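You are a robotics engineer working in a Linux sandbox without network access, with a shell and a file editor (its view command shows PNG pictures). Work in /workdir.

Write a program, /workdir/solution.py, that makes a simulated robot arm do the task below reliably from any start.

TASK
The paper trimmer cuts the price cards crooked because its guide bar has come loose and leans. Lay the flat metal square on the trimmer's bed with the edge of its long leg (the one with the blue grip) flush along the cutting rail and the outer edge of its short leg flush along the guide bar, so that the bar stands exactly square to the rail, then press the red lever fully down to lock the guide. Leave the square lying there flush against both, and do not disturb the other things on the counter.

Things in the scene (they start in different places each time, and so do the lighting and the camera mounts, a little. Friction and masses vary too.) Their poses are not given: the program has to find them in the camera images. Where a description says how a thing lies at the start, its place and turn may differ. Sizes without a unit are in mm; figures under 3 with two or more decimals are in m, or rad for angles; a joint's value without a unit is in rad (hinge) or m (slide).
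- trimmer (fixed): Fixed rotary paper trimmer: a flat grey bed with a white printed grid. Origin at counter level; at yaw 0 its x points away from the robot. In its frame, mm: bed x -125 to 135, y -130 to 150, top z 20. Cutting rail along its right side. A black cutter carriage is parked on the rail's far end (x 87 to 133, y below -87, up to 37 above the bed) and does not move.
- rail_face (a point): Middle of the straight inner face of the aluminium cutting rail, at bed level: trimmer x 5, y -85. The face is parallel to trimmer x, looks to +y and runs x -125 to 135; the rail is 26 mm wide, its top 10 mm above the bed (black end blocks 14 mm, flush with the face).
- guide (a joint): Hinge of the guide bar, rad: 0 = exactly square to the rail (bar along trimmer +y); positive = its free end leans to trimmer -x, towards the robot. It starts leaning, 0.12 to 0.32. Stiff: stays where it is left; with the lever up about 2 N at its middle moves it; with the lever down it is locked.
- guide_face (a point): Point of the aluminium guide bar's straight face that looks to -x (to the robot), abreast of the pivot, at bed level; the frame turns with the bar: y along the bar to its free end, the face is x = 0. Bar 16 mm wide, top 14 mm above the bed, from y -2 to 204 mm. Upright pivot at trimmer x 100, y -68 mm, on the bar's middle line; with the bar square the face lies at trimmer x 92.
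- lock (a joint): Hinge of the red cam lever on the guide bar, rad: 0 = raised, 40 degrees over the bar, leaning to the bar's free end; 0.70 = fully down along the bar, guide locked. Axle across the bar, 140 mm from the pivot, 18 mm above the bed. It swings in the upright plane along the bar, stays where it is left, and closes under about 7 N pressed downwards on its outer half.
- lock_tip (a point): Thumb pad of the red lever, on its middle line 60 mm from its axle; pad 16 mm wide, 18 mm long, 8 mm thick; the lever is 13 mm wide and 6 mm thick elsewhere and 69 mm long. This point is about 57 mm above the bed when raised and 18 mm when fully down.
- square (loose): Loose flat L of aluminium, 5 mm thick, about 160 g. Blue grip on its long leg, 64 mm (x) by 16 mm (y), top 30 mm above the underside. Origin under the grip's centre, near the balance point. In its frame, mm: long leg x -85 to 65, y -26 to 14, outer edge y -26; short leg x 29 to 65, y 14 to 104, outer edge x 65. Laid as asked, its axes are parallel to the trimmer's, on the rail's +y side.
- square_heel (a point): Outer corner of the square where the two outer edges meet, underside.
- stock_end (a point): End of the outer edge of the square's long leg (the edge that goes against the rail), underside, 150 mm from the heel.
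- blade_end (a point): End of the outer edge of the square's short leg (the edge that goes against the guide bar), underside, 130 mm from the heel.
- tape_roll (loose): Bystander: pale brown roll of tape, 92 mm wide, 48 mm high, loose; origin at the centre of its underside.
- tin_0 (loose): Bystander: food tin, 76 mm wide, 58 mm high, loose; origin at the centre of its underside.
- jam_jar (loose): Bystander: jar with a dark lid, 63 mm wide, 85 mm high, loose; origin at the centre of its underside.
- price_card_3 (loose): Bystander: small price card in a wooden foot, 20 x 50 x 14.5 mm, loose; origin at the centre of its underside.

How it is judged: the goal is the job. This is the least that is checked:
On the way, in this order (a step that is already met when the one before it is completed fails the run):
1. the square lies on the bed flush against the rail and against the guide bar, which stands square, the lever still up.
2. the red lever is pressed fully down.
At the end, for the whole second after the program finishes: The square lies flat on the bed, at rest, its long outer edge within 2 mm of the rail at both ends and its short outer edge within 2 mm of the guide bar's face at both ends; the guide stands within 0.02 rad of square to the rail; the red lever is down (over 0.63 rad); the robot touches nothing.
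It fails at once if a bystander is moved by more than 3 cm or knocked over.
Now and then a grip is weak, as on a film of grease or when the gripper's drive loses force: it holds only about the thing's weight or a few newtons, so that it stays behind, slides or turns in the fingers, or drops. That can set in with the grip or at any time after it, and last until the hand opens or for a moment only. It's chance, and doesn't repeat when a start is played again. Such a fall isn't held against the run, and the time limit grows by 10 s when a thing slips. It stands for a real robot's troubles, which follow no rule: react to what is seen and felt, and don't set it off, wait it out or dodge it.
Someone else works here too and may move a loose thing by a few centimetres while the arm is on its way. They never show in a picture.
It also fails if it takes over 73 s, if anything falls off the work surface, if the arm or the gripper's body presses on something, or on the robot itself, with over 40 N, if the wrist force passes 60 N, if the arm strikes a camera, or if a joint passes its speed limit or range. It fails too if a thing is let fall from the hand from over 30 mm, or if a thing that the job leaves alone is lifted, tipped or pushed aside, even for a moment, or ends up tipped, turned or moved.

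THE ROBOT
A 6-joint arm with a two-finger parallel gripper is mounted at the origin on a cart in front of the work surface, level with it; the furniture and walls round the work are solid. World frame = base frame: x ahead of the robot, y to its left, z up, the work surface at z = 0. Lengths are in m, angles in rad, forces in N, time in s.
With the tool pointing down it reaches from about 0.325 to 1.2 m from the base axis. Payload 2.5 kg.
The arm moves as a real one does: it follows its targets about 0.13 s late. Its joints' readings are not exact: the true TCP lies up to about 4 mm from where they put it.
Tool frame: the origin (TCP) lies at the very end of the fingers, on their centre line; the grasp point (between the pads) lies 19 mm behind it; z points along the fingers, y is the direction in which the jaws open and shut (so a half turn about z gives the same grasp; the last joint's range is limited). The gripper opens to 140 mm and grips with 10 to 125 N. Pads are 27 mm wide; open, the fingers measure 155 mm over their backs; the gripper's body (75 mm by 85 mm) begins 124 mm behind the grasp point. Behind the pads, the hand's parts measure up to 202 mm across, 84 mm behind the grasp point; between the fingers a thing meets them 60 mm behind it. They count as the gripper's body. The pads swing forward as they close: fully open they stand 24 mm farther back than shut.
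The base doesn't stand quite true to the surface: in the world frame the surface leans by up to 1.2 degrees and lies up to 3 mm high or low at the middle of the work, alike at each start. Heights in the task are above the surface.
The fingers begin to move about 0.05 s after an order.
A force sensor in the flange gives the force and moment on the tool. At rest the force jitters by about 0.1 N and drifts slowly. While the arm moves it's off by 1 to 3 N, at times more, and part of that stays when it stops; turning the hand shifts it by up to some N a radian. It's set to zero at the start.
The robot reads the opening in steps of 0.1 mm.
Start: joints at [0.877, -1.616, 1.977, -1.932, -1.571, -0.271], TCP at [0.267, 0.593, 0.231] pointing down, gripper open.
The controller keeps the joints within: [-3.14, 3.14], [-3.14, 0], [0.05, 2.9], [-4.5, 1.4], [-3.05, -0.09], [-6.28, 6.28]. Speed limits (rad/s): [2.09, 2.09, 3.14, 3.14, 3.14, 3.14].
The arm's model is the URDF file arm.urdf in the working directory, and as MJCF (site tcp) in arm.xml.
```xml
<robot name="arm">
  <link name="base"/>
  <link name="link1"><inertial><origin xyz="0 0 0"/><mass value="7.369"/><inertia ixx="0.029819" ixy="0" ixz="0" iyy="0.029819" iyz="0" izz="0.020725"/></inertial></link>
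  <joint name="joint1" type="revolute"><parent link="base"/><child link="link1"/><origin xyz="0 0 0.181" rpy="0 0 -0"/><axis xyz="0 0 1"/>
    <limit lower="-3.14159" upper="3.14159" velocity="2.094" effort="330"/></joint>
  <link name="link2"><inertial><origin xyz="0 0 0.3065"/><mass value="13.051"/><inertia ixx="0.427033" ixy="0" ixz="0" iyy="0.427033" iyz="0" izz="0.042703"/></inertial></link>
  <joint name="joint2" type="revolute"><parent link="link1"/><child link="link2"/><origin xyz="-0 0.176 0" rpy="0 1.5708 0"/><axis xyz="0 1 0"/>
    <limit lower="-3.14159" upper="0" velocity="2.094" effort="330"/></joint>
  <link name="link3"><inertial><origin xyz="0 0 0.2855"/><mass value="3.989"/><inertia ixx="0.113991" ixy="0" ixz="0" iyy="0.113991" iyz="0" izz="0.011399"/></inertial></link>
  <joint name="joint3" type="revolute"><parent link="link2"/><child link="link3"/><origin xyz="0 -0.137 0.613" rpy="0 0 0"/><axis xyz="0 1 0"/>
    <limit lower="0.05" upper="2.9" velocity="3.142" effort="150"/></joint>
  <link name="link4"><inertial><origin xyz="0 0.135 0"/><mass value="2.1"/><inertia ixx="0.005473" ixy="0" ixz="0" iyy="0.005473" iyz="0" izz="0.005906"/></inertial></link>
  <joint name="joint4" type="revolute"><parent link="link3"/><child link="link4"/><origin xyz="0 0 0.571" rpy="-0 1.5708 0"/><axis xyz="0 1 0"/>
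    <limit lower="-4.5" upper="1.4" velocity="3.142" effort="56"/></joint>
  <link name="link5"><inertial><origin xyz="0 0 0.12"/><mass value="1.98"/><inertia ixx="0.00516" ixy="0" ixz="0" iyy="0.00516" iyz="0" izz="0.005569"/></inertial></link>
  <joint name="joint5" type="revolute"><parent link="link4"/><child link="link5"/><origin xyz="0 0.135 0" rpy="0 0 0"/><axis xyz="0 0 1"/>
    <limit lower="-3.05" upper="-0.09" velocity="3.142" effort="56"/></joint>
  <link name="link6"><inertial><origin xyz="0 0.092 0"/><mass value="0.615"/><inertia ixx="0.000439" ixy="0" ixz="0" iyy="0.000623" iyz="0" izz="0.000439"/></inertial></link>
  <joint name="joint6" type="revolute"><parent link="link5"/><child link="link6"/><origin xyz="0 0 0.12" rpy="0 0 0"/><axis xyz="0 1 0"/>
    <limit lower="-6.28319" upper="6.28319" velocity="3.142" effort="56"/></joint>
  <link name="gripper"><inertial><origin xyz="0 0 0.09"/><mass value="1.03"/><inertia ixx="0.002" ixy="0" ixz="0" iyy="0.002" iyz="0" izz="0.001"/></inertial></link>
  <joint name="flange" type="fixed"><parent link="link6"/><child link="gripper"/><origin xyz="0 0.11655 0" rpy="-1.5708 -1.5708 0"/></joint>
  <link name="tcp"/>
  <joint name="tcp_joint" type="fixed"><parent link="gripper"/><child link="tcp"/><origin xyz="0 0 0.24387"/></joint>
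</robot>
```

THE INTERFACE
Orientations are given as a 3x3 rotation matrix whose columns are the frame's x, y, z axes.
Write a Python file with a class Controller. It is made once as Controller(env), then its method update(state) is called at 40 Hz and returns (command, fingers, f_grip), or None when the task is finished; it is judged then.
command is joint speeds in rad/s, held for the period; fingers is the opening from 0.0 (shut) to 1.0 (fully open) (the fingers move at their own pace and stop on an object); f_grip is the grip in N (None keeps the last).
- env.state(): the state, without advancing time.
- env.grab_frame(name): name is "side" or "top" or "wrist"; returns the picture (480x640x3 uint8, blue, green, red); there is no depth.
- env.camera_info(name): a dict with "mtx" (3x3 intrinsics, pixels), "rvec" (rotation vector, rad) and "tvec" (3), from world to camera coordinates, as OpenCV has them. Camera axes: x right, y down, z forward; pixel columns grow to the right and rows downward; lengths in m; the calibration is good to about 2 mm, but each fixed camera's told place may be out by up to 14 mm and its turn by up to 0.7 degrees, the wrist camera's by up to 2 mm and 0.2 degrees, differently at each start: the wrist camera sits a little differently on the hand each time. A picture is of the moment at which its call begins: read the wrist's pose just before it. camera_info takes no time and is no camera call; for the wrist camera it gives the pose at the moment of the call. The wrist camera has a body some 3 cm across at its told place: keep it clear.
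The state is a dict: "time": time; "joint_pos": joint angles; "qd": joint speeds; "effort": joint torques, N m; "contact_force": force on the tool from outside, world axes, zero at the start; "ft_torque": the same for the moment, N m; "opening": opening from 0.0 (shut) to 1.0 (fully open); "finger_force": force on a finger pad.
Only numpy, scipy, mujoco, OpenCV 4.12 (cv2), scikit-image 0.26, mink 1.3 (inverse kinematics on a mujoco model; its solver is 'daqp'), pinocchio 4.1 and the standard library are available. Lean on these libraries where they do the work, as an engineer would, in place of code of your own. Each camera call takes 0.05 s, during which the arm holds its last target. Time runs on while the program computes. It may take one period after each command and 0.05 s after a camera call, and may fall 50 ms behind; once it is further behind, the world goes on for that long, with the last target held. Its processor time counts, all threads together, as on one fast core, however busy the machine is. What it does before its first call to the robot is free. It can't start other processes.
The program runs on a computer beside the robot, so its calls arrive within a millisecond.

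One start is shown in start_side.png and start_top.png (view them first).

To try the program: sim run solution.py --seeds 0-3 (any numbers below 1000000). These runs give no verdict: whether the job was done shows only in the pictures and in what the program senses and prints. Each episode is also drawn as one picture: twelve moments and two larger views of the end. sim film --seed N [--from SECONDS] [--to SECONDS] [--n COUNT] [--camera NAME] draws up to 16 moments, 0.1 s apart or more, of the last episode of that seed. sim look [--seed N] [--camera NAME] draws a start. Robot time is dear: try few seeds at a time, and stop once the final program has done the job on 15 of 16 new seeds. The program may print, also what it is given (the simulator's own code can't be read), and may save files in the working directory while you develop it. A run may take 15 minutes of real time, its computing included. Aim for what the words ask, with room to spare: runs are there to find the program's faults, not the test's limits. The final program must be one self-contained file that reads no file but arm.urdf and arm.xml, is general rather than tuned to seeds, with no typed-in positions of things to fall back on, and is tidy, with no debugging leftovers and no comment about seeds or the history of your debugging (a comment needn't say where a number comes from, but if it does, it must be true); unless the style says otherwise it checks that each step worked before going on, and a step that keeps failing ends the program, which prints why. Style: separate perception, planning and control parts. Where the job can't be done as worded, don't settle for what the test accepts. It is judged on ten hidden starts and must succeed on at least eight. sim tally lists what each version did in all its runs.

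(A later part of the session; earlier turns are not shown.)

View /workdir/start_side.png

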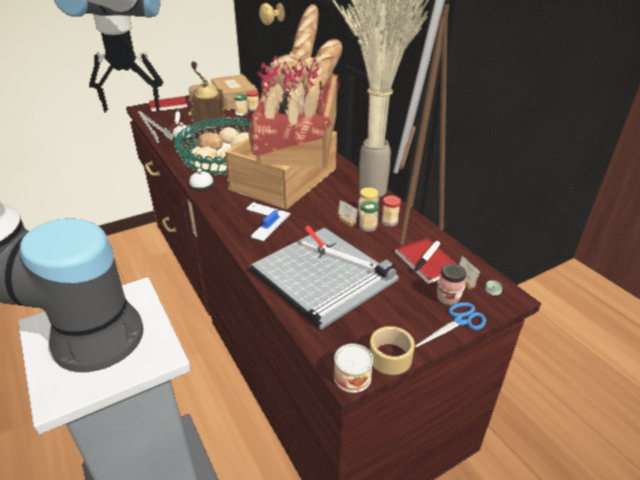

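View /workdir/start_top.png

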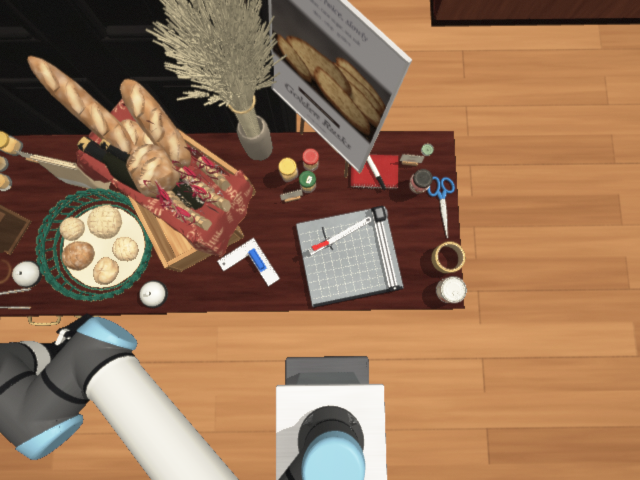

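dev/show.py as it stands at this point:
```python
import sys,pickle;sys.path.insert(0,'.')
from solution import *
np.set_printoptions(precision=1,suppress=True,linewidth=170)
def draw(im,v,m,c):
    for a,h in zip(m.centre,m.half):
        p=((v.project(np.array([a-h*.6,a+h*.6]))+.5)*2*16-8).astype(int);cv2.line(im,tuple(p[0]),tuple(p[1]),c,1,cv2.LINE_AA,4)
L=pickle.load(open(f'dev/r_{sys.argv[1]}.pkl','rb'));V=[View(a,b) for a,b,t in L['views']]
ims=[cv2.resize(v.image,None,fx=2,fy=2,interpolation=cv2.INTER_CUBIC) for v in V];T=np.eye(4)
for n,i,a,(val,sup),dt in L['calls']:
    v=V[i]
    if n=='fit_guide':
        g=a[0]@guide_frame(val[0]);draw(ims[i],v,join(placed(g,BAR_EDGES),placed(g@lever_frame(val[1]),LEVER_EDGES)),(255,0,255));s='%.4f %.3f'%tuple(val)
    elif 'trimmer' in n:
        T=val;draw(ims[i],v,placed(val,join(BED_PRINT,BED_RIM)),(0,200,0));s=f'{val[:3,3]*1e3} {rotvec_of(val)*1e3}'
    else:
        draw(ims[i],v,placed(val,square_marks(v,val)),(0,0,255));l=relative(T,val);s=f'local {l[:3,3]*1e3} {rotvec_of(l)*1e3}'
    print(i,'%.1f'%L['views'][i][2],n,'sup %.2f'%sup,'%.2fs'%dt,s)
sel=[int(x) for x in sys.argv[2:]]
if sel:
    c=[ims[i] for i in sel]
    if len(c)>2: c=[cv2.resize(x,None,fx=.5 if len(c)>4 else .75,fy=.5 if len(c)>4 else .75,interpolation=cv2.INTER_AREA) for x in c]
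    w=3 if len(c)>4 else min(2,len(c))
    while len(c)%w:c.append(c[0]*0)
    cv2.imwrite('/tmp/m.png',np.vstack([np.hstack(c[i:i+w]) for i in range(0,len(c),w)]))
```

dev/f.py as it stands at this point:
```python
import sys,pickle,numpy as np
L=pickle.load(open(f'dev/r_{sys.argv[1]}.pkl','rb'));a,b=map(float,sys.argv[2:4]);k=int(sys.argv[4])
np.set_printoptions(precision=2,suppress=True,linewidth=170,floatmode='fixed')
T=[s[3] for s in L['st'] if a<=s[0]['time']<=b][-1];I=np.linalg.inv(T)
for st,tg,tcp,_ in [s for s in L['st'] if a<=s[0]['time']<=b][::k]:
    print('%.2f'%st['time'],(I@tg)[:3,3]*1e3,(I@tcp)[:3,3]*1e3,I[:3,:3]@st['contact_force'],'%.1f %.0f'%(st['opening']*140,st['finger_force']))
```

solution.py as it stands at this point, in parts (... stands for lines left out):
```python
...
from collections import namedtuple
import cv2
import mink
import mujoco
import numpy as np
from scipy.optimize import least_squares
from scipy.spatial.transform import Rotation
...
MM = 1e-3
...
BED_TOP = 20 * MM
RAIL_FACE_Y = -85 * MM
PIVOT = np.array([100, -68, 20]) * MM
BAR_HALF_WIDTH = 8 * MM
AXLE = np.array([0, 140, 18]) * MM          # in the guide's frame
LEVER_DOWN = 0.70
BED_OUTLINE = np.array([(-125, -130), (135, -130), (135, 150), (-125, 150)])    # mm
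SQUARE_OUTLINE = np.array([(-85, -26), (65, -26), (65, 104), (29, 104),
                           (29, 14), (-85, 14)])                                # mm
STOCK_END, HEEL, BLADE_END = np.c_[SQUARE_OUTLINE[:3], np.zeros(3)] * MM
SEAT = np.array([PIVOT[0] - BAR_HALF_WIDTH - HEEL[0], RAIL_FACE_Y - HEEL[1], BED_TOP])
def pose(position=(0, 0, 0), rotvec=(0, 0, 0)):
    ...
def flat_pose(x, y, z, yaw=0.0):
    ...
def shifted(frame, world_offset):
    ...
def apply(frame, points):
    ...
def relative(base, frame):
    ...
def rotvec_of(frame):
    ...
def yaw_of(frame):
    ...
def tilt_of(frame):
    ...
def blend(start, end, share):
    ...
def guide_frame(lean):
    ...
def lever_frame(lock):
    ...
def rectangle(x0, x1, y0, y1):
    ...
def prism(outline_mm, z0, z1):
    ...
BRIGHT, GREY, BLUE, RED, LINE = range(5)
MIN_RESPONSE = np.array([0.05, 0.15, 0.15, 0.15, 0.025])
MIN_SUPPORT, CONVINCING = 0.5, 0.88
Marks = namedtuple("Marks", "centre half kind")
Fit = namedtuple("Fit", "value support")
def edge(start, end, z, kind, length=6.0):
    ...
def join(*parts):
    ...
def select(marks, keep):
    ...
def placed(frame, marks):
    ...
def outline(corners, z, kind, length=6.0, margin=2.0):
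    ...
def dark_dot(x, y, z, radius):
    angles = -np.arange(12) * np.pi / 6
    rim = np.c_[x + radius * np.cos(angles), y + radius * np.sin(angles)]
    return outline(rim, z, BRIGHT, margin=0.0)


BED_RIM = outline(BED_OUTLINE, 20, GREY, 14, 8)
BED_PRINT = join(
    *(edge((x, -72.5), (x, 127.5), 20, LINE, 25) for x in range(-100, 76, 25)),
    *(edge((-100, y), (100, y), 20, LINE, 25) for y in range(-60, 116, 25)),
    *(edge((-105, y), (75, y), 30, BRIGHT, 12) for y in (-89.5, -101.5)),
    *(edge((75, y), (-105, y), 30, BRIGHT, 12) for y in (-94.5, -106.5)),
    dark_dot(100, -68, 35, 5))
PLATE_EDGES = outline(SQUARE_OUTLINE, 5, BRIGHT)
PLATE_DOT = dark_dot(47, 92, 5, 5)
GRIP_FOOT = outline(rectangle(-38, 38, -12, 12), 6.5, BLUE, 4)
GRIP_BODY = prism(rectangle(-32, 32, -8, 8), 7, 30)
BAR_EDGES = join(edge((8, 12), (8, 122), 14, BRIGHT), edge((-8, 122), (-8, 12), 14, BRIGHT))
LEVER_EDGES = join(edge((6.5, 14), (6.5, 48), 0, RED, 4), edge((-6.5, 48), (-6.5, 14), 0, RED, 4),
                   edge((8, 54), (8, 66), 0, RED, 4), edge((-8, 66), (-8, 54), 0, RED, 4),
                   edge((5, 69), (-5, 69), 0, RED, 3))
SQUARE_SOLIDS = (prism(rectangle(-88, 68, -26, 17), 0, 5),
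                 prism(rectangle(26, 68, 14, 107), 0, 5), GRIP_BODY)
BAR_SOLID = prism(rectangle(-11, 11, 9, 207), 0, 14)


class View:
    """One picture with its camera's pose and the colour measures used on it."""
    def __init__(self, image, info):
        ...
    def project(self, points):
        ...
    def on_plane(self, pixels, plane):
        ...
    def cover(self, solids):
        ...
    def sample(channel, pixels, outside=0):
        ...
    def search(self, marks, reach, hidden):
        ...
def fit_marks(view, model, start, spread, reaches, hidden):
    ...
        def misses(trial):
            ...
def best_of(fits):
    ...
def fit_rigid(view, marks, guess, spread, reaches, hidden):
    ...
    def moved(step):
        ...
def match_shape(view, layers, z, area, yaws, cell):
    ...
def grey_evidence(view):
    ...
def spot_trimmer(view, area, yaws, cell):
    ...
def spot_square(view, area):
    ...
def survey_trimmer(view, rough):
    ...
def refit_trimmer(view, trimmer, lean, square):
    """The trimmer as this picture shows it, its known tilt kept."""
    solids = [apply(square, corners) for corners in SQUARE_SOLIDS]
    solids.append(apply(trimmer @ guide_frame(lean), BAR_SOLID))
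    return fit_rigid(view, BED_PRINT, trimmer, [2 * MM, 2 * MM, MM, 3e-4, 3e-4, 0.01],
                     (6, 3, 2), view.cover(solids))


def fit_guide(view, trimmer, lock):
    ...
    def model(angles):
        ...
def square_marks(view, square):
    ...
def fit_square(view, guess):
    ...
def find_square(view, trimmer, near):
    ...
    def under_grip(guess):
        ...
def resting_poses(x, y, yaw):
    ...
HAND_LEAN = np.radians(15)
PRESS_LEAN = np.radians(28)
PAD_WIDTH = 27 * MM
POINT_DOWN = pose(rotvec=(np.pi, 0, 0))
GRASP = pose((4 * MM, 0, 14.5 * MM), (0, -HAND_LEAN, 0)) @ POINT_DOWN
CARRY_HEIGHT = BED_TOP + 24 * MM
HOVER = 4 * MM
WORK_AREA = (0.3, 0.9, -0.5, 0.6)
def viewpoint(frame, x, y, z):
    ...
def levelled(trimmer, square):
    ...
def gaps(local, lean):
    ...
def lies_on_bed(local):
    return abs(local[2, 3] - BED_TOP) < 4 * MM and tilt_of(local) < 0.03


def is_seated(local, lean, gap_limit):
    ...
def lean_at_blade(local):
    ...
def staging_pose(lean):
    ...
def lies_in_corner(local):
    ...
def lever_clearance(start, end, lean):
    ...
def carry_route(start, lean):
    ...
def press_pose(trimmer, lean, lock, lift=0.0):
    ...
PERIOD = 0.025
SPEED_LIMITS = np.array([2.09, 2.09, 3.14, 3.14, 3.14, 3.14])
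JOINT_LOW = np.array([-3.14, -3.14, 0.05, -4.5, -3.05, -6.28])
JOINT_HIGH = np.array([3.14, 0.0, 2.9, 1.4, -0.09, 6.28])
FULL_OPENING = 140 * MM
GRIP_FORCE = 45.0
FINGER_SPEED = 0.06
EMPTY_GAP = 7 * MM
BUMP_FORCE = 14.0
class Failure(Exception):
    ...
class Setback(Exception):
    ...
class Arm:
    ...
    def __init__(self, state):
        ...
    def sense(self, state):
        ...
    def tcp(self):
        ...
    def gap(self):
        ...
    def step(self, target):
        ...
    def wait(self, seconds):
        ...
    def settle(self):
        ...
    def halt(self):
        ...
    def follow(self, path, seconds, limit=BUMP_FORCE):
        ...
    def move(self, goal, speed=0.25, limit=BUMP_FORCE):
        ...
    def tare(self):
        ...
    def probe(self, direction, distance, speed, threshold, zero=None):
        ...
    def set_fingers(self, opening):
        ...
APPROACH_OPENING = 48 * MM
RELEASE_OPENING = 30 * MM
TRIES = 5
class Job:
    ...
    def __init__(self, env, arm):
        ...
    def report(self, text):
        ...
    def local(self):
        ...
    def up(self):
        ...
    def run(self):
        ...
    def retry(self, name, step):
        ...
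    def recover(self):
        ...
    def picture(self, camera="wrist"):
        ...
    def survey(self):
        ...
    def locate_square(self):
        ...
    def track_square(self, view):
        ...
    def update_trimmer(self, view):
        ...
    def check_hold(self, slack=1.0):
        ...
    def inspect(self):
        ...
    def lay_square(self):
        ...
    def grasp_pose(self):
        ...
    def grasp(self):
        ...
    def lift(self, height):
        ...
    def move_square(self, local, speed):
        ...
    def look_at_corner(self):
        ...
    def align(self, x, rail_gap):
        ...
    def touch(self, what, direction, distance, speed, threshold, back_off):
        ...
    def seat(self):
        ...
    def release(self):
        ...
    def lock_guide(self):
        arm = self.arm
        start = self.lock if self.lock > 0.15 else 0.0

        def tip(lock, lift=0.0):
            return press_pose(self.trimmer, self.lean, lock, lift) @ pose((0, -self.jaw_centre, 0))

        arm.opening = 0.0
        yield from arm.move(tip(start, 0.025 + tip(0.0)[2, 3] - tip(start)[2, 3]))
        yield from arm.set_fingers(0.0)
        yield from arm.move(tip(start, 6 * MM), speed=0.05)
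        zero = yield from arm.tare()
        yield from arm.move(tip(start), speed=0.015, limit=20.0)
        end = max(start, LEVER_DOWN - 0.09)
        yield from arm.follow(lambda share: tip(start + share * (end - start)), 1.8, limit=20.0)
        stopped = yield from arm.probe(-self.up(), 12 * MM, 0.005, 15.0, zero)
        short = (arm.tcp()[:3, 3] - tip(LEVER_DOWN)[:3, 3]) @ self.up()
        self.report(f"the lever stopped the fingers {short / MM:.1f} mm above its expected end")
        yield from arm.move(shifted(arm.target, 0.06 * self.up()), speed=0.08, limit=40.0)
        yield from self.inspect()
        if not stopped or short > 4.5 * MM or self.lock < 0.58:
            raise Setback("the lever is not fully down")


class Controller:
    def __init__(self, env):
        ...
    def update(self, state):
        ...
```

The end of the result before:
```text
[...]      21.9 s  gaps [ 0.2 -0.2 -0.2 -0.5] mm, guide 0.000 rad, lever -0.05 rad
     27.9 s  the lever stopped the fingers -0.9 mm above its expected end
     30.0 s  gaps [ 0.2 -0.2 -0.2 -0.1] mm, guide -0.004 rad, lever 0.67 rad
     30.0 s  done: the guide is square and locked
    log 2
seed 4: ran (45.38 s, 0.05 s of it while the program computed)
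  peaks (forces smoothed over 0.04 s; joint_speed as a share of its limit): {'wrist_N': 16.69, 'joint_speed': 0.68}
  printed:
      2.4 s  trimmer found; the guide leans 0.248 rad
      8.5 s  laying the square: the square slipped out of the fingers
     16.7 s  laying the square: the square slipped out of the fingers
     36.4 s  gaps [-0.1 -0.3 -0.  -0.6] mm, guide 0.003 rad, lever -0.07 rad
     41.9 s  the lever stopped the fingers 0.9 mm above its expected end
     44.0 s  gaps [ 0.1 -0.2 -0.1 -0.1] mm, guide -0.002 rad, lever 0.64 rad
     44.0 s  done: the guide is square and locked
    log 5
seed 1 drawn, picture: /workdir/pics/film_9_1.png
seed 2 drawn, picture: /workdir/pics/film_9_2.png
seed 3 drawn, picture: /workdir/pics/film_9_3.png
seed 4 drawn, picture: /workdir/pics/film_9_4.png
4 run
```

```bash
cd /workdir; for k in 2 3 4 5; do python3 dev/show.py $k; echo; done; python3 dev/f.py 5 7.2 8.7 3; python3 dev/f.py 5 14 17 4;  python3 dev/show.py 5 4 8 9 10 14 15 16 17 18 >/dev/null
```

View /workdir/pics/film_9_4.png

```text
0 0.0 spot_trimmer sup 0.93 0.02s [ 528. -140.    0.] [ 0.   0.  52.4]
0 0.0 spot_square sup 0.76 0.04s local [-11. 326.   0.] [  0.    0.  645.8]
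1 2.5 survey_trimmer sup 0.88 0.04s [ 525.7 -126.4    1.2] [ -4.2 -14.1  53. ]
1 2.5 fit_guide sup 0.67 0.01s 0.1409 -0.032
2 4.1 find_square sup 1.00 0.02s local [-16.7 350.3  -0.5] [  0.   -0.  695.1]
3 5.3 fit_square sup 0.99 0.02s local [-16.8 350.   -0.6] [  0.   -0.  695.3]
4 6.7 fit_square sup 0.99 0.02s local [-17.  350.   -0.6] [  0.    0.  695.5]
5 8.7 fit_square sup 0.99 0.02s local [-16.  348.8  43.7] [ -0.    0.1 695.4]
6 11.6 fit_square sup 0.90 0.01s local [-13.2 -51.8  43.4] [ 0.1  0.1 -2.8]
6 11.6 refit_trimmer sup 0.80 0.01s [ 524.4 -126.2    1.2] [ -4.3 -14.   52.8]
7 13.8 fit_square sup 0.96 0.01s local [  1.9 -52.   19.1] [-0.1 -0.1  1.7]
7 13.8 refit_trimmer sup 0.77 0.01s [ 524.3 -126.1    1.2] [ -4.3 -14.   52.9]
8 15.2 fit_square sup 0.87 0.04s local [ 23.8 -57.4  19.4] [0.2 0.4 1.7]
8 15.2 refit_trimmer sup 0.82 0.01s [ 524.1 -126.1    0.9] [ -4.2 -14.1  49.7]
9 21.9 refit_trimmer sup 0.89 0.01s [ 525.2 -126.1    1.2] [ -4.2 -14.   52.9]
9 21.9 fit_guide sup 0.64 0.01s 0.0003 -0.046
9 21.9 fit_guide sup 0.64 0.01s 0.0001 -0.042
9 21.9 fit_square sup 0.98 0.01s local [ 27.2 -59.1  18.1] [-0.2 -0.2 -2.5]
10 30.0 refit_trimmer sup 0.89 0.01s [ 525.1 -126.2    1.2] [ -4.2 -14.   52.8]
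10 30.0 fit_guide sup 0.69 0.01s -0.0041 0.669
10 30.0 fit_guide sup 0.69 0.01s -0.0040 0.668
10 30.0 fit_square sup 0.99 0.01s local [ 27.2 -59.   18.3] [-0.2 -0.2 -2.9]

0 0.0 spot_trimmer sup 0.93 0.02s [ 540. -116.    0.] [   0.     0.  -209.4]
0 0.0 spot_square sup 0.75 0.04s local [-150.8  372.8    0. ] [   0.     0.  1047.2]
1 2.4 survey_trimmer sup 0.93 0.04s [ 531.3 -119.2   -0.3] [  -5.3  -12.3 -194.5]
1 2.4 fit_guide sup 0.67 0.01s 0.2398 -0.023
2 4.2 find_square sup 1.00 0.02s local [-129.3  364.5    0.7] [  0.   -0.  985.2]
3 5.3 fit_square sup 1.00 0.01s local [-130.   363.9    0.4] [  0.  -0. 986.]
4 6.7 fit_square sup 1.00 0.02s local [-130.3  363.8    0.4] [  0.   -0.  985.4]
5 8.8 fit_square sup 1.00 0.02s local [-128.7  362.7   43.7] [  0.    0.3 983.1]
6 11.8 fit_square sup 1.00 0.02s local [-25.7 -51.9  43.4] [ 0.   0.1 -0.5]
6 11.8 refit_trimmer sup 0.89 0.01s [ 530.  -118.8   -0.2] [  -5.3  -12.3 -194.3]
7 14.1 fit_square sup 0.99 0.02s local [-10.6 -52.   19.3] [-0.1 -0.  -0.3]
7 14.1 refit_trimmer sup 0.83 0.01s [ 529.9 -118.6   -0.2] [  -5.3  -12.3 -193.5]
8 15.8 fit_square sup 0.95 0.02s local [ 23.8 -57.3  19.2] [0.2 0.4 1.8]
8 15.8 refit_trimmer sup 0.86 0.01s [ 529.9 -118.8   -0.3] [  -5.4  -12.3 -193. ]
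9 21.9 refit_trimmer sup 0.93 0.01s [ 530.6 -118.9   -0.3] [  -5.4  -12.3 -194.2]
9 21.9 fit_guide sup 0.66 0.01s 0.0031 -0.029
9 21.9 fit_guide sup 0.67 0.01s 0.0028 -0.025
9 21.9 fit_square sup 1.00 0.01s local [ 27.1 -59.   18.2] [-0.1 -0.3  2. ]
10 29.5 refit_trimmer sup 0.93 0.01s [ 530.6 -118.9   -0.3] [  -5.4  -12.4 -194.3]
10 29.5 fit_guide sup 0.70 0.01s -0.0006 0.664
10 29.5 fit_guide sup 0.70 0.01s -0.0004 0.663
10 29.5 fit_square sup 1.00 0.01s local [ 27.1 -58.9  18.5] [-0.1 -0.3  2.6]

0 0.0 spot_trimmer sup 0.89 0.02s [528. -26.   0.] [  0.    0.  209.4]
0 0.0 spot_square sup 0.79 0.04s local [-28.3 242.2   0. ] [  0.    0.  628.3]
1 2.2 survey_trimmer sup 0.94 0.04s [542.  -39.1   0.2] [ -5.5 -13.4 236.8]
1 2.2 fit_guide sup 0.79 0.01s 0.1836 -0.036
2 3.7 find_square sup 0.99 0.02s local [-23.  245.9  -0.3] [  0.    0.  685.5]
3 4.8 fit_square sup 1.00 0.02s local [-23.5 245.6  -0.4] [  0.    0.  685.2]
4 6.2 fit_square sup 1.00 0.02s local [-23.7 245.7  -0.5] [  0.    0.  685.5]
5 8.2 fit_square sup 1.00 0.02s local [-23.7 245.5  43.7] [  0.    0.1 685. ]
6 10.5 fit_square sup 1.00 0.01s local [-18.6 -51.9  43.6] [ 0.1  0.1 -1.7]
6 10.5 refit_trimmer sup 0.87 0.01s [540.5 -39.2   0.1] [ -5.5 -13.3 237.2]
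7 12.7 fit_square sup 0.99 0.02s local [ -3.4 -52.   19.3] [-0.1 -0.1  0.2]
7 12.7 refit_trimmer sup 0.79 0.01s [540.3 -39.1   0.1] [ -5.6 -13.3 237.4]
8 14.3 fit_square sup 0.99 0.01s local [ 23.9 -57.4  19.5] [0.2 0.3 4.1]
8 14.3 refit_trimmer sup 0.84 0.01s [540.5 -39.4   0.2] [ -5.6 -13.3 239.5]
9 20.4 refit_trimmer sup 0.91 0.02s [541.2 -39.1   0.2] [ -5.6 -13.3 236.8]
9 20.4 fit_guide sup 0.70 0.01s 0.0022 -0.021
9 20.4 fit_guide sup 0.70 0.01s 0.0020 -0.018
9 20.4 fit_square sup 1.00 0.01s local [ 27.  -59.   17.8] [-0.1 -0.3  2.4]
10 28.2 refit_trimmer sup 0.91 0.01s [541.2 -39.2   0.2] [ -5.6 -13.3 236.8]
10 28.2 fit_guide sup 0.70 0.01s -0.0022 0.673
10 28.2 fit_guide sup 0.70 0.01s -0.0023 0.676
10 28.2 fit_square sup 1.00 0.01s local [ 27.1 -58.9  18.1] [-0.1 -0.3  1.7]

0 0.0 spot_trimmer sup 0.89 0.02s [546. -92.   0.] [   0.     0.  -209.4]
0 0.0 spot_square sup 0.81 0.04s local [-172.3  348.8    0. ] [   0.     0.  1466.1]
1 2.4 survey_trimmer sup 0.73 0.04s [560.8 -92.7  -0.6] [  -3.2  -17.2 -195.5]
1 2.4 fit_guide sup 0.80 0.01s 0.2485 -0.089
2 4.4 find_square sup 1.00 0.02s local [-173.8  351.8    0.4] [   0.     0.  1492.8]
3 5.5 fit_square sup 1.00 0.02s local [-174.   351.6    0.1] [   0.     0.  1492.9]
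4 6.9 fit_square sup 0.99 0.02s local [-174.2  351.5    0.1] [   0.     0.  1492.4]
5 10.8 find_square sup 1.00 0.02s local [-171.9  351.7    0.5] [   0.     0.  1495.2]
6 12.1 fit_square sup 1.00 0.02s local [-172.4  351.5    0.1] [   0.     0.  1495.1]
7 13.4 fit_square sup 0.98 0.01s local [-172.6  351.3    0.2] [   0.     0.  1494.4]
8 15.5 fit_square sup 0.83 0.05s local [-171.1  351.2   43.7] [   0.     0.2 1496.4]
9 18.9 find_square sup 1.00 0.02s local [-127.5  209.2   -0.1] [   0.     0.  1050.7]
10 20.2 fit_square sup 1.00 0.02s local [-128.   209.5   -0. ] [   0.     0.  1050.6]
11 21.6 fit_square sup 1.00 0.01s local [-128.3  209.4   -0.1] [   0.     0.  1050.7]
12 23.6 fit_square sup 0.85 0.05s local [-128.2  209.3   43.7] [   0.     0.2 1051.1]
13 25.8 fit_square sup 0.94 0.02s local [-26.7 -51.8  42.9] [-0.   0.2 -1.5]
13 25.8 refit_trimmer sup 0.90 0.01s [559.2 -92.8  -0.5] [  -3.2  -17.1 -195.5]
14 28.1 fit_square sup 0.88 0.03s local [-11.7 -52.2  18.5] [-0.  -0.1  0.3]
14 28.1 refit_trimmer sup 0.84 0.01s [559.1 -92.7  -0.6] [  -3.2  -17.1 -195.6]
15 29.9 fit_square sup 0.87 0.05s local [ 23.8 -57.5  19.1] [0.2 0.4 5. ]
15 29.9 refit_trimmer sup 0.79 0.01s [558.9 -93.   -1. ] [  -3.2  -17.  -196.8]
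16 36.4 refit_trimmer sup 0.93 0.01s [559.9 -92.9  -0.7] [  -3.2  -17.  -196.1]
16 36.4 fit_guide sup 0.74 0.01s 0.0030 -0.068
16 36.4 fit_guide sup 0.74 0.01s 0.0030 -0.069
16 36.4 fit_square sup 1.00 0.02s local [ 27.1 -59.2  17.6] [-0.2 -0.5 -1.1]
17 44.0 refit_trimmer sup 0.93 0.01s [559.9 -92.9  -0.7] [  -3.1  -16.9 -196.1]
17 44.0 fit_guide sup 0.75 0.01s -0.0019 0.641
17 44.0 fit_guide sup 0.70 0.01s -0.0039 0.668
17 44.0 fit_square sup 1.00 0.01s local [ 27.1 -59.1  18.2] [-0.2 -0.6 -1.7]

7.20 [-173.66  355.58   14.58] [-173.66  355.59   14.59] [ 2.04 -0.52 -0.26] 39.3 0
7.28 [-173.66  355.58   14.58] [-173.66  355.59   14.58] [ 1.73 -0.56 -0.29] 34.7 0
7.35 [-173.66  355.58   14.58] [-173.66  355.58   14.58] [ 1.91 -0.44 -0.35] 30.3 0
7.42 [-173.66  355.58   14.58] [-173.66  355.59   14.59] [ 1.87 -0.63 -0.44] 25.9 0
7.50 [-173.66  355.58   14.58] [-173.66  355.58   14.58] [ 1.94 -0.24 -0.45] 21.3 0
7.58 [-173.66  355.58   14.58] [-173.68  355.59   14.58] [ 1.73 -0.17 -0.63] 16.8 0
7.65 [-173.66  355.58   14.58] [-173.53  355.64   14.70] [ 1.08 -1.01  3.67] 13.8 44
7.72 [-173.66  355.58   14.58] [-173.43  355.68   14.78] [ 0.87 -0.82  3.21] 13.8 44
7.80 [-173.66  355.58   14.58] [-173.43  355.68   14.78] [ 1.33 -0.43  2.72] 13.8 44
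7.88 [-173.66  355.58   14.58] [-173.43  355.68   14.78] [ 1.98 -0.09 -1.60] 15.2 18
7.95 [-173.66  355.58   14.58] [-173.59  355.60   14.64] [ 2.19  0.48 -0.86] 15.4 12
8.03 [-173.66  355.58   14.70] [-173.59  355.61   14.64] [ 1.90  0.11 -0.31] 15.4 12
8.10 [-173.66  355.58   16.48] [-173.62  355.59   14.67] [ 1.69 -0.16 -2.22] 15.4 12
8.18 [-173.66  355.58   20.22] [-173.80  355.53   15.26] [ 1.46  0.05 -2.66] 15.4 11
8.25 [-173.66  355.58   25.56] [-173.86  355.51   17.37] [ 1.44  0.59 -1.62] 15.4 11
8.32 [-173.66  355.58   31.97] [-173.86  355.51   21.18] [ 0.40  0.50 -2.15] 15.4 10
8.40 [-173.66  355.58   38.82] [-173.81  355.52   26.44] [ 0.74  0.46 -2.33] 15.4 8
8.47 [-173.66  355.58   45.45] [-173.76  355.55   32.66] [ 0.62 -0.14 -2.01] 14.2 11
8.55 [-173.66  355.58   49.43] [-173.68  355.58   39.27] [ 1.16 -0.46 -1.30] 0.3 0
8.62 [-173.66  355.58   49.43] [-173.49  355.65   45.20] [ 1.15 -0.79  0.08] 2.8 0
8.70 [-173.66  355.58   49.43] [-173.39  355.68   48.14] [ 1.30 -0.35 -0.85] 7.2 0
14.00 [-172.14  355.45   14.61] [-172.13  355.45   14.61] [1.08 0.65 0.20] 22.8 0
14.10 [-172.14  355.45   14.61] [-172.16  355.46   14.61] [ 0.48  0.54 -0.01] 16.8 0
14.20 [-172.14  355.45   14.61] [-171.91  355.54   14.80] [ 0.46 -0.94  4.02] 13.8 44
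14.30 [-172.14  355.45   14.61] [-171.91  355.55   14.81] [ 0.66 -0.31  3.65] 13.8 44
14.40 [-172.14  355.45   14.61] [-171.90  355.54   14.81] [ 0.66 -0.28  3.51] 13.8 44
14.50 [-172.14  355.45   15.09] [-171.91  355.54   14.81] [0.83 0.10 2.81] 13.8 44
14.60 [-172.14  355.45   18.79] [-172.15  355.44   15.01] [ 1.24 -0.39 -2.55] 13.8 44
14.70 [-172.14  355.45   25.56] [-172.40  355.34   17.35] [ 0.45 -0.17 -3.33] 13.8 44
14.80 [-172.14  355.45   34.22] [-172.40  355.34   22.74] [ 1.53 -0.90 -2.40] 13.8 44
14.90 [-172.14  355.45   43.28] [-172.34  355.37   30.44] [ 1.21 -0.13 -3.46] 13.8 44
15.00 [-172.14  355.45   51.16] [-172.25  355.40   39.16] [ 0.42 -0.69 -2.70] 13.8 44
15.10 [-172.14  355.45   56.52] [-172.17  355.43   47.41] [ 1.06 -0.43 -2.64] 13.8 44
15.20 [-172.14  355.45   58.41] [-172.12  355.45   53.75] [ 1.17 -0.45 -1.83] 13.8 44
15.30 [-172.14  355.45   58.41] [-172.10  355.46   57.13] [ 1.17  0.38 -3.38] 13.8 44
15.40 [-172.14  355.45   58.41] [-172.18  355.43   58.08] [ 0.70 -0.43 -2.51] 13.8 44
15.50 [-172.14  355.45   58.41] [-172.24  355.41   58.25] [ 0.61  0.04 -2.50] 13.8 44
15.65 [-171.64  354.11   58.41] [-172.23  355.32   58.28] [ 0.89  0.25 -2.32] 13.8 44
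15.75 [-170.16  350.08   58.41] [-171.90  354.44   58.29] [ 0.33  1.02 -2.19] 13.8 44
15.85 [-167.71  343.43   58.42] [-170.80  351.42   58.29] [ 0.57  0.20 -1.72] 13.8 44
15.95 [-164.32  334.24   58.42] [-168.76  345.93   58.30] [ 0.64  0.25 -3.54] 13.8 44
16.05 [-160.05  322.64   58.43] [-165.78  337.88   58.30] [-0.55  0.29 -3.05] 13.8 44
16.15 [-154.94  308.78   58.44] [-161.88  327.37   58.32] [-0.74  0.02 -1.15] 13.8 44
16.25 [-149.07  292.85   58.45] [-157.12  314.54   58.33] [-1.09 -0.18 -2.97] 13.8 44
16.35 [-142.51  275.05   58.46] [-151.61  299.55   58.31] [-0.44  1.03 -2.66] 13.8 44
16.45 [-135.36  255.62   58.48] [-145.29  282.63   58.35] [ 0.09  1.81 -2.44] 14.9 24
16.55 [-127.70  234.82   58.49] [-138.37  263.98   58.38] [-0.58 -0.07 -2.67] 14.9 20
16.65 [-119.63  212.93   58.51] [-130.82  243.85   58.46] [ 0.77  1.61 -2.34] 14.9 14
16.75 [-115.48  201.66   58.52] [-122.91  222.53   58.49] [ 0.09 -1.12 -1.12] 0.1 0
16.85 [-115.48  201.66   58.52] [-117.39  207.39   58.53] [-0.46  0.26 -0.64] 8.8 0
16.95 [-115.48  201.66   58.52] [-115.87  202.91   58.53] [-1.01  1.07 -0.30] 14.7 0
Traceback (most recent call last):
  File "/workdir/dev/show.py", line 20, in <module>
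    c=[ims[i] for i in sel]
       ~~~^^^
IndexError: list index out of range
```

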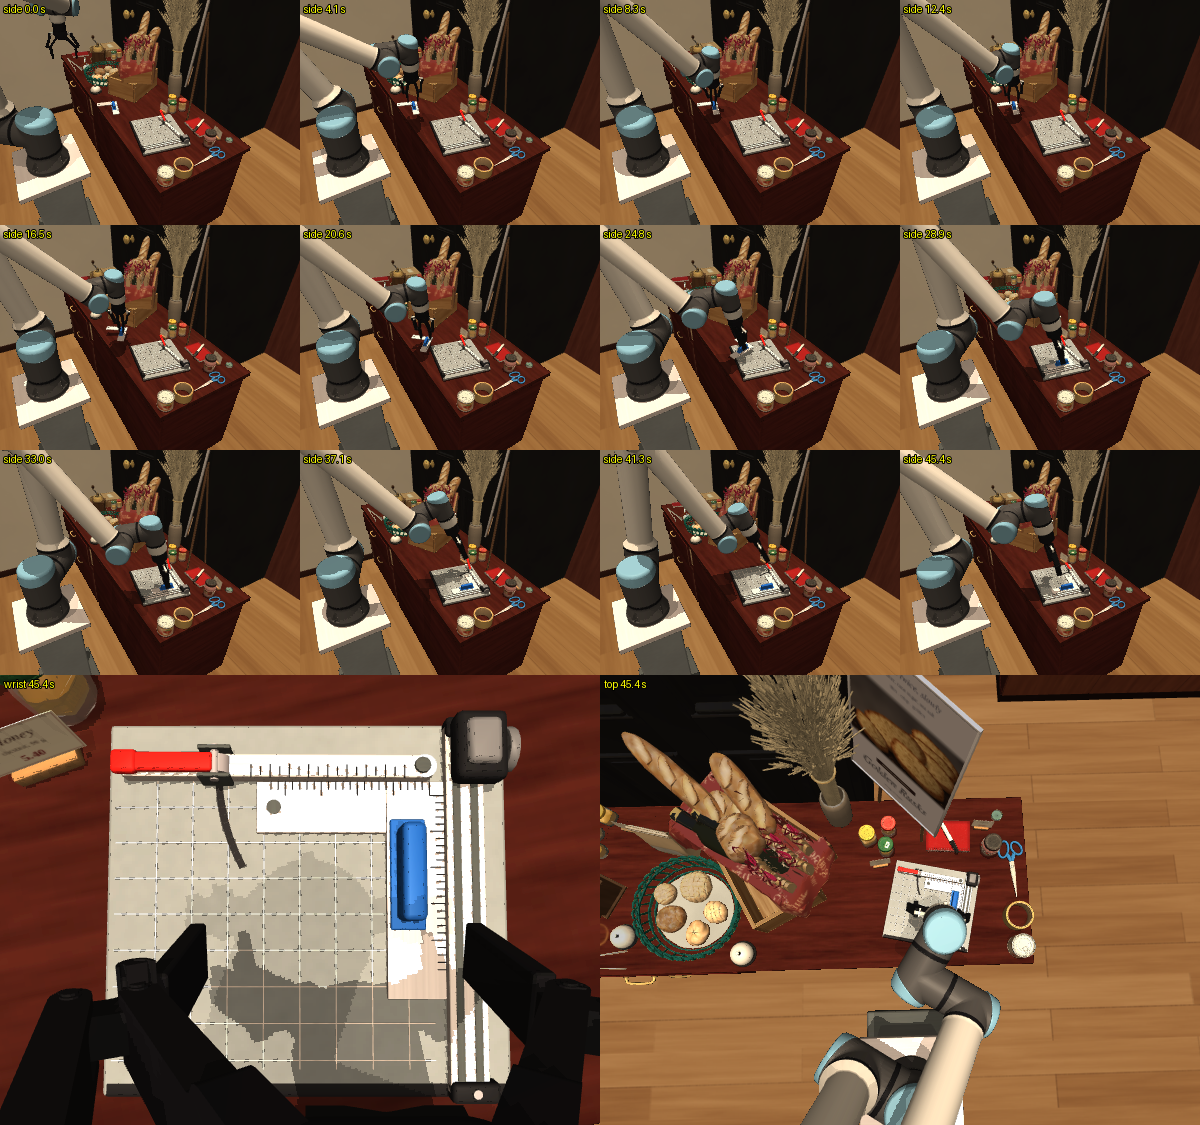

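```bash
cd /workdir; python3 - <<'E'
s=open('solution.py').read()
a=s.index('LEVER_EDGES =');b=s.index('SQUARE_SOLIDS')
s=s[:a]+'''# The camera sees the lever from its -x side: the outline is its far top and near bottom edge.
LEVER_EDGES = join(edge((6.2, 14), (6.2, 48), 2.5, RED, 4), edge((7.5, 54), (7.5, 66), 3.5, RED, 4),
                   edge((-6.2, 48), (-6.2, 14), -2.5, RED, 4), edge((-7.5, 66), (-7.5, 54), -2.5, RED, 4))
'''+s[b:]
s=s.replace('BED_TOP) < 4 * MM','BED_TOP) < 5 * MM')
open('solution.py','w').write(s)
E
cat > dev/gd.py <<'E'
import sys,pickle;sys.path.insert(0,'.')
from solution import *
np.set_printoptions(precision=1,suppress=True,linewidth=170)
for k in map(int,sys.argv[1:]):
  L=pickle.load(open(f'dev/r_{k}.pkl','rb'));seen=set()
  for n,i,a,(val,sup),dt in L['calls']:
    if n=='fit_guide' and i not in seen:
        seen.add(i);v=View(*L['views'][i][:2]);f=best_of(fit_guide(v,a[0],l) for l in (0,.7));g=a[0]@guide_frame(f.value[0])
        m=join(placed(g,BAR_EDGES),placed(g@lever_frame(f.value[1]),LEVER_EDGES));s,fo,px,N=v.search(m,3,v.fingers)
        r=np.where(fo,((px-v.project(m.centre))*N).sum(1),np.nan)
        print(k,i,'%.4f %.3f sup %.2f'%(*f.value,f.support),np.array([np.nanmedian(x) for x in np.split(r,[18,36,44,47,55])]))
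E
python3 dev/gd.py 1 2 3 4 5 2>/dev/null
```

```text
1 1 0.2871 -0.077 sup 0.90 [-0.6 -0.2 -0.8 -2.4 -0.8  0. ]
1 17 0.0078 -0.070 sup 0.69 [-0.7 -0.2 -0.4 -2.3 -1.3 -0.1]
1 18 0.0053 0.649 sup 0.67 [-1.1 -0.1 -0.2 -1.1 -1.1 -0.1]
2 1 0.1442 -0.067 sup 0.66 [-1.  -0.  -0.4 -1.7 -1.  -0.2]
2 9 0.0017 -0.062 sup 0.57 [-1.5 -0.1 -0.6 -2.1 -1.  -0.1]
2 10 -0.0024 0.655 sup 0.53 [-1.5 -0.1 -0.2 -1.3 -1.1 -0.1]
3 1 0.2425 -0.072 sup 0.74 [-1.  -0.1 -0.8 -2.4 -0.8  0.1]
3 9 0.0083 -0.076 sup 0.55 [-1.3 -0.2 -0.4 -2.3 -1.8 -0.2]
3 10 -0.0001 0.661 sup 0.57 [-1.6  0.  -0.4 -1.5 -1.  -0.3]
4 1 0.1849 -0.049 sup 0.83 [-0.9 -0.2 -0.4 -1.5 -1.  -0.1]
4 9 0.0023 -0.001 sup 0.50 [-1.4 -0.2 -0.  -0.5 -1.3 -1.1]
4 10 -0.0020 0.675 sup 0.62 [-1.4 -0.1 -0.2 -1.3 -0.9 -0.3]
5 1 0.2514 -0.107 sup 0.72 [-0.4 -0.2 -0.3 -2.3 -1.6 -0.1]
5 16 0.0062 -0.097 sup 0.72 [-0.6 -0.3 -0.4 -2.5 -1.7 -0.1]
5 17 0.0006 0.611 sup 0.72 [-0.9 -0.3 -0.1 -2.  -1.4 -0. ]
```

```bash
cd /workdir; cat > dev/gc.py <<'E'
import sys,pickle;sys.path.insert(0,'.')
from solution import *
np.set_printoptions(precision=2,suppress=True,linewidth=170)
def parts(p):
    return (join(edge((p[0],12),(p[0],122),14,BRIGHT),edge((-p[1],122),(-p[1],12),14,BRIGHT)),
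      join(edge((p[2],14),(p[2],48),p[6],RED,4),edge((p[3],54),(p[3],66),p[7],RED,4),edge((-p[4],48),(-p[4],14),p[8],RED,4),edge((-p[5],66),(-p[5],54),p[9],RED,4)))
p0=np.array([7.3,7.8,6,7,6,7.5,0,0,0,0]);obs=[]
def mk(p,T,lean,lock):
    b,l=parts(p);g=T@guide_frame(lean);return join(placed(g,b),placed(g@lever_frame(lock),l))
for k in range(1,6):
  L=pickle.load(open(f'dev/r_{k}.pkl','rb'));seen=[]
  for n,i,a,(val,sup),dt in L['calls']:
    if n=='fit_guide' and i not in seen:
        seen.append(i);v=View(*L['views'][i][:2]);lock=.7*(len(seen)==3)
        s,fo,px,N=v.search(mk(p0,a[0],val[0],lock),5,v.fingers);obs.append((v,a[0],val[0],lock,fo,px,N))
def res(x):
    return np.concatenate([((v.project(mk(x[:10],T,le+d,lo).centre)-px)*N).sum(1)[fo] for (v,T,le,lo,fo,px,N),d in zip(obs,x[10:]*1e-3)]+[.3*(x[:10]-p0)])
o=least_squares(res,np.r_[p0,np.zeros(len(obs))],loss='cauchy',f_scale=.5);print(o.x,np.mean(abs(o.fun)<1))
E
python3 dev/gc.py
```

```text
[ 6.99  8.21  6.45  7.32  6.47  8.37  1.5   3.01  0.36  1.71 -0.88 -3.07 -2.08 -1.39 -2.45 -1.19 -0.38 -0.48 -1.11 -2.33 -0.81 -1.04 -6.77 -4.72 -3.64] 0.9954493742889647
```

```bash
cd /workdir; python3 - <<'E'
s=open('solution.py').read()
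a=s.index('# The camera sees the lever');b=s.index('SQUARE_SOLIDS')
s=s[:a]+'''LEVER_EDGES = join(edge((6.5, 14), (6.5, 48), 2.5, RED, 4), edge((-6.5, 48), (-6.5, 14), 1.5, RED, 4),
                   edge((7.8, 54), (7.8, 66), 4, RED, 4), edge((-7.8, 66), (-7.8, 54), 3, RED, 4))
'''+s[b:]
s=s.replace('20, LINE, 25','21.5, LINE, 25')
s=s.replace('join(edge((8, 12), (8, 122), 14, BRIGHT), edge((-8, 122), (-8, 12), 14, BRIGHT))','join(edge((7.6, 12), (7.6, 122), 14, BRIGHT), edge((-7.6, 122), (-7.6, 12), 14, BRIGHT))')
open('solution.py','w').write(s)
E
cat > dev/gd.py <<'E'
import sys,pickle;sys.path.insert(0,'.')
from solution import *
np.set_printoptions(precision=1,suppress=True,linewidth=170)
for k in map(int,sys.argv[1:]):
  L=pickle.load(open(f'dev/r_{k}.pkl','rb'));seen=set();T=None
  for n,i,a,(val,sup),dt in L['calls']:
    v=View(*L['views'][i][:2])
    if n=='survey_trimmer': T,ts=survey_trimmer(v,*a)
    if n=='refit_trimmer': T,ts=refit_trimmer(v,T,*a[1:])
    if n=='fit_square' and i in seen: l=relative(T,val);print('     ',l[:3,3]*1e3,gaps(l,f.value[0])*1e3,'%.4f'%yaw_of(l))
    if n=='fit_guide' and i not in seen:
        seen.add(i);f=best_of(fit_guide(v,T,l) for l in (0,.7));g=T@guide_frame(f.value[0])
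        def R(m,sp):
            s,fo,px,N=v.search(m,3,v.fingers);r=np.where(fo,((px-v.project(m.centre))*N).sum(1),np.nan);return np.array([np.nanmedian(x) for x in np.split(r,sp)])
        print(k,i,'%.4f %.3f sup %.2f %.2f'%(*f.value,f.support,ts),R(join(placed(g,BAR_EDGES),placed(g@lever_frame(f.value[1]),LEVER_EDGES)),[18,36,44,52,55]),R(placed(T,BED_PRINT),[64,128,143,158,173,188]))
E
python3 dev/gd.py 1 2 3 4 5 2>/dev/null
```

```text
1 1 0.2835 0.007 sup 1.00 0.89 [-0.1  0.2  0.1 -0.2 -0.3  0.3] [-0.  -0.   0.  -0.1 -0.1 -0.1 -0.8]
1 17 0.0043 -0.016 sup 0.97 0.92 [-0.1  0.4  0.2 -0.1 -0.8  1.1] [-0.  -0.1  0.  -0.1 -0.4 -0.3 -1.2]
      [ 26.9 -58.9  18.6] [-0.   0.2  0.2 -0.2] 0.0015
1 18 0.0035 0.664 sup 0.95 0.92 [-0.1  0.4  0.3 -0.  -0.9  1.4] [-0.  -0.   0.  -0.1 -0.4 -0.4 -1.2]
      [ 26.9 -58.9  18.5] [-0.1  0.2  0.1 -0.1] 0.0015
2 1 0.1412 -0.010 sup 0.98 0.89 [-0.3  0.3  0.2 -0.1 -0.4  0.7] [-0.  -0.  -0.3 -0.2 -0.1 -0.1 -0.7]
2 9 0.0005 -0.024 sup 0.97 0.90 [-0.4  0.2  0.3 -0.1 -0.8  1.1] [-0.  -0.1 -0.4 -0.5 -0.4 -0.4 -1.2]
      [ 27.2 -59.   18.8] [ 0.2 -0.2 -0.1 -0.5] -0.0027
2 10 -0.0029 0.656 sup 0.90 0.92 [-0.4  0.1  0.3 -0.2 -1.1  1.3] [-0.  -0.  -0.3 -0.5 -0.4 -0.4 -1. ]
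      [ 27.2 -59.   19. ] [ 0.3 -0.2 -0.1 -0.2] -0.0031
3 1 0.2417 -0.012 sup 1.00 0.92 [-0.2  0.1  0.3 -0.5 -0.6  0.4] [ 0.  -0.   0.1 -0.  -0.1 -0.1 -0.8]
3 9 0.0063 -0.046 sup 0.90 0.94 [-0.4  0.4  0.1 -0.4 -1.4  1.4] [-0.  -0.  -0.  -0.1 -0.2 -0.2 -1.1]
      [ 27.  -59.   18.6] [-0.2  0.1  0.  -0.5] 0.0020
3 10 0.0006 0.653 sup 0.91 0.95 [-0.4  0.2  0.2 -0.3 -1.1  1.2] [ 0.  -0.  -0.  -0.1 -0.2 -0.2 -0.9]
      [ 27.1 -58.9  18.8] [-0.1  0.3 -0.1  0.1] 0.0027
4 1 0.1818 0.005 sup 0.97 0.94 [-0.   0.1  0.3 -0.  -0.3  1. ] [ 0.  -0.  -0.3 -0.3 -0.4 -0.4 -0.7]
4 9 0.0017 0.001 sup 0.97 0.94 [-0.1  0.   0.3  0.  -0.5  1.1] [-0.   0.  -0.1 -0.2 -0.7 -0.7 -1.1]
      [ 27.  -59.1  18.7] [-0.2  0.1  0.   0.1] 0.0021
4 10 -0.0033 0.695 sup 1.00 0.93 [-0.1  0.   0.4 -0.1 -0.4  1. ] [-0.  -0.  -0.3 -0.2 -0.7 -0.7 -1.1]
      [ 27.  -58.9  19. ] [-0.   0.2 -0.1  0.5] 0.0014
5 1 0.2451 -0.034 sup 0.95 0.72 [-0.   0.4  0.1 -0.3 -0.9  0.9] [ 0.  -0.  -0.2 -0.2 -0.1 -0.2 -0.9]
5 16 0.0006 -0.032 sup 0.93 0.93 [-0.1  0.5  0.1 -0.4 -1.   1.2] [-0.  -0.  -0.2 -0.2 -0.4 -0.4 -1.1]
      [ 27.  -59.2  18.2] [-0.1 -0.3  0.  -0.3] -0.0016
5 17 -0.0029 0.652 sup 0.86 0.93 [-0.3  0.5  0.1 -0.4 -1.2  1.1] [-0.  -0.  -0.1 -0.3 -0.4 -0.3 -1.1]
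      [ 27.  -59.1  18.7] [ 0.1 -0.3  0.1  0.1] -0.0024
```

```bash
cd /workdir; sed -i 's/edge((-7.8, 66), (-7.8, 54), 3, RED, 4)/edge((-7.8, 66), (-7.8, 54), 1, RED, 4)/; s/short > 4.5 \* MM or self.lock < 0.58/short > 5.5 * MM or self.lock < 0.6/' solution.py; python3 dev/gd.py 1 3 5 2>/dev/null | grep sup | cut -c1-70
cat > dev/drop.py <<'E'
_C2=Controller
class Controller(_C2):
    drops=[DROPS];until=-1
    def update(s,st):
        r=super().update(st)
        if r is None: return r
        if s.arm.holding and s.drops and st['time']>s.until+3:
            l=relative(s.job.trimmer,s.arm.tcp()@s.job.in_hand)
            if l[2,3]>.041 and l[1,3]<s.drops[0] and abs(st['qd'][0])>.03:
                s.drops=s.drops[1:];s.until=st['time']+.2;print('TEST drop at',l[:3,3].round(3))
        return (r[0],.2,r[2]) if st['time']<s.until else r
E
(cat solution.py dev/tail.py; sed 's/DROPS/.19,.14,.06/' dev/drop.py) > dev/run.py; sim run dev/run.py --seeds 5,6; (cat solution.py dev/tail.py; sed 's/DROPS/.17,.11/' dev/drop.py) > dev/run.py; sim run dev/run.py --seeds 7,8
```

```text
1 1 0.2839 -0.009 sup 1.00 0.89 [-0.   0.2 -0.1 -0.1 -0.8 -0.4] [-0.  
1 17 0.0045 -0.021 sup 1.00 0.92 [-0.1  0.4  0.1 -0.1 -1.  -0. ] [-0. 
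1 18 0.0033 0.670 sup 1.00 0.92 [-0.1  0.4  0.3 -0.1 -0.6  0.4] [-0.  
3 1 0.2424 -0.038 sup 0.95 0.92 [-0.2  0.1 -0.2 -0.2 -1.2  0. ] [ 0.  
3 9 0.0064 -0.049 sup 0.95 0.94 [-0.4  0.3  0.  -0.4 -1.5  0.2] [-0.  
3 10 0.0005 0.658 sup 0.97 0.95 [-0.4  0.2  0.2 -0.4 -1.   0.1] [ 0.  
5 1 0.2454 -0.042 sup 0.95 0.72 [-0.   0.4 -0.  -0.2 -1.1  0. ] [ 0.  
5 16 0.0007 -0.037 sup 0.97 0.93 [-0.1  0.5  0.  -0.3 -1.2  0. ] [-0. 
5 17 -0.0028 0.650 sup 0.91 0.93 [-0.3  0.5  0.1 -0.4 -1.3  0.1] [-0. 
seed 5: ran (51.91 s, 0.08 s of it while the program computed)
  peaks (forces smoothed over 0.04 s; joint_speed as a share of its limit): {'wrist_N': 16.15, 'joint_speed': 0.75}
  printed:
      2.4 s  trimmer found; the guide leans 0.290 rad
    TEST drop at [-0.044  0.188  0.044]
      9.8 s  laying the square: the square slipped out of the fingers
    TEST drop at [-0.066  0.137  0.044]
     17.4 s  laying the square: the square slipped out of the fingers
    TEST drop at [-0.056  0.055  0.044]
     25.1 s  laying the square: the square slipped out of the fingers
     43.1 s  gaps [ 0.3 -0.1 -0.1 -0.1] mm, guide -0.002 rad, lever 0.01 rad
     48.4 s  the lever stopped the fingers 2.4 mm above its expected end
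     50.5 s  gaps [ 0.3 -0.1 -0.3  0.3] mm, guide -0.007 rad, lever 0.69 rad
     50.5 s  done: the guide is square and locked
    log 6
seed 6: ran (59.8 s, 0.05 s of it while the program computed)
  peaks (forces smoothed over 0.04 s; joint_speed as a share of its limit): {'wrist_N': 15.95, 'joint_speed': 0.74}
  printed:
      2.4 s  trimmer found; the guide leans 0.319 rad
    TEST drop at [-0.053  0.185  0.044]
      9.5 s  laying the square: the square slipped out of the fingers
    TEST drop at [-0.063  0.138  0.045]
     16.9 s  laying the square: the square slipped out of the fingers
    TEST drop at [-0.052  0.057  0.044]
     24.5 s  laying the square: the square slipped out of the fingers
     34.2 s  laying the square: the square has moved in the fingers
     50.5 s  gaps [ 0.1 -0.3  0.1 -0.4] mm, guide 0.002 rad, lever -0.03 rad
     56.3 s  the lever stopped the fingers 0.3 mm above its expected end
     58.4 s  gaps [ 0.1 -0.1 -0.1  0.3] mm, guide -0.005 rad, lever 0.67 rad
     58.4 s  done: the guide is square and locked
    log 7
seed 5 drawn, picture: /workdir/pics/film_11_5.png
seed 6 drawn, picture: /workdir/pics/film_11_6.png
2 run
seed 7: ran (44.53 s)
  peaks (forces smoothed over 0.04 s; joint_speed as a share of its limit): {'wrist_N': 12.59, 'joint_speed': 0.75}
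  printed:
      2.4 s  trimmer found; the guide leans 0.182 rad
    TEST drop at [-0.031  0.168  0.044]
      9.5 s  laying the square: the square slipped out of the fingers
    TEST drop at [-0.032  0.105  0.046]
     17.1 s  laying the square: the square slipped out of the fingers
     25.0 s  laying the square: the square has moved in the fingers
     32.9 s  laying the square: the square has moved in the fingers
     40.5 s  laying the square: the square has moved in the fingers
     43.2 s  giving up: laying the square failed 5 times
    log 9
seed 8: ran (44.08 s)
  peaks (forces smoothed over 0.04 s; joint_speed as a share of its limit): {'wrist_N': 17.94, 'joint_speed': 0.73}; upsets: ['square was moved 16 mm at 3.1 s']
  printed:
      2.3 s  trimmer found; the guide leans 0.295 rad
    TEST drop at [-0.05   0.168  0.044]
      9.4 s  laying the square: the square slipped out of the fingers
    TEST drop at [-0.06   0.106  0.044]
     16.9 s  laying the square: the square slipped out of the fingers
     35.2 s  gaps [ 0.2 -0.1  0.  -0.4] mm, guide 0.001 rad, lever -0.02 rad
     40.6 s  the lever stopped the fingers 1.8 mm above its expected end
     42.7 s  gaps [ 0.1 -0.2 -0.   0. ] mm, guide -0.002 rad, lever 0.67 rad
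     42.7 s  done: the guide is square and locked
    log 8
seed 7 drawn, picture: /workdir/pics/film_13_7.png
seed 8 drawn, picture: /workdir/pics/film_13_8.png
2 run
```

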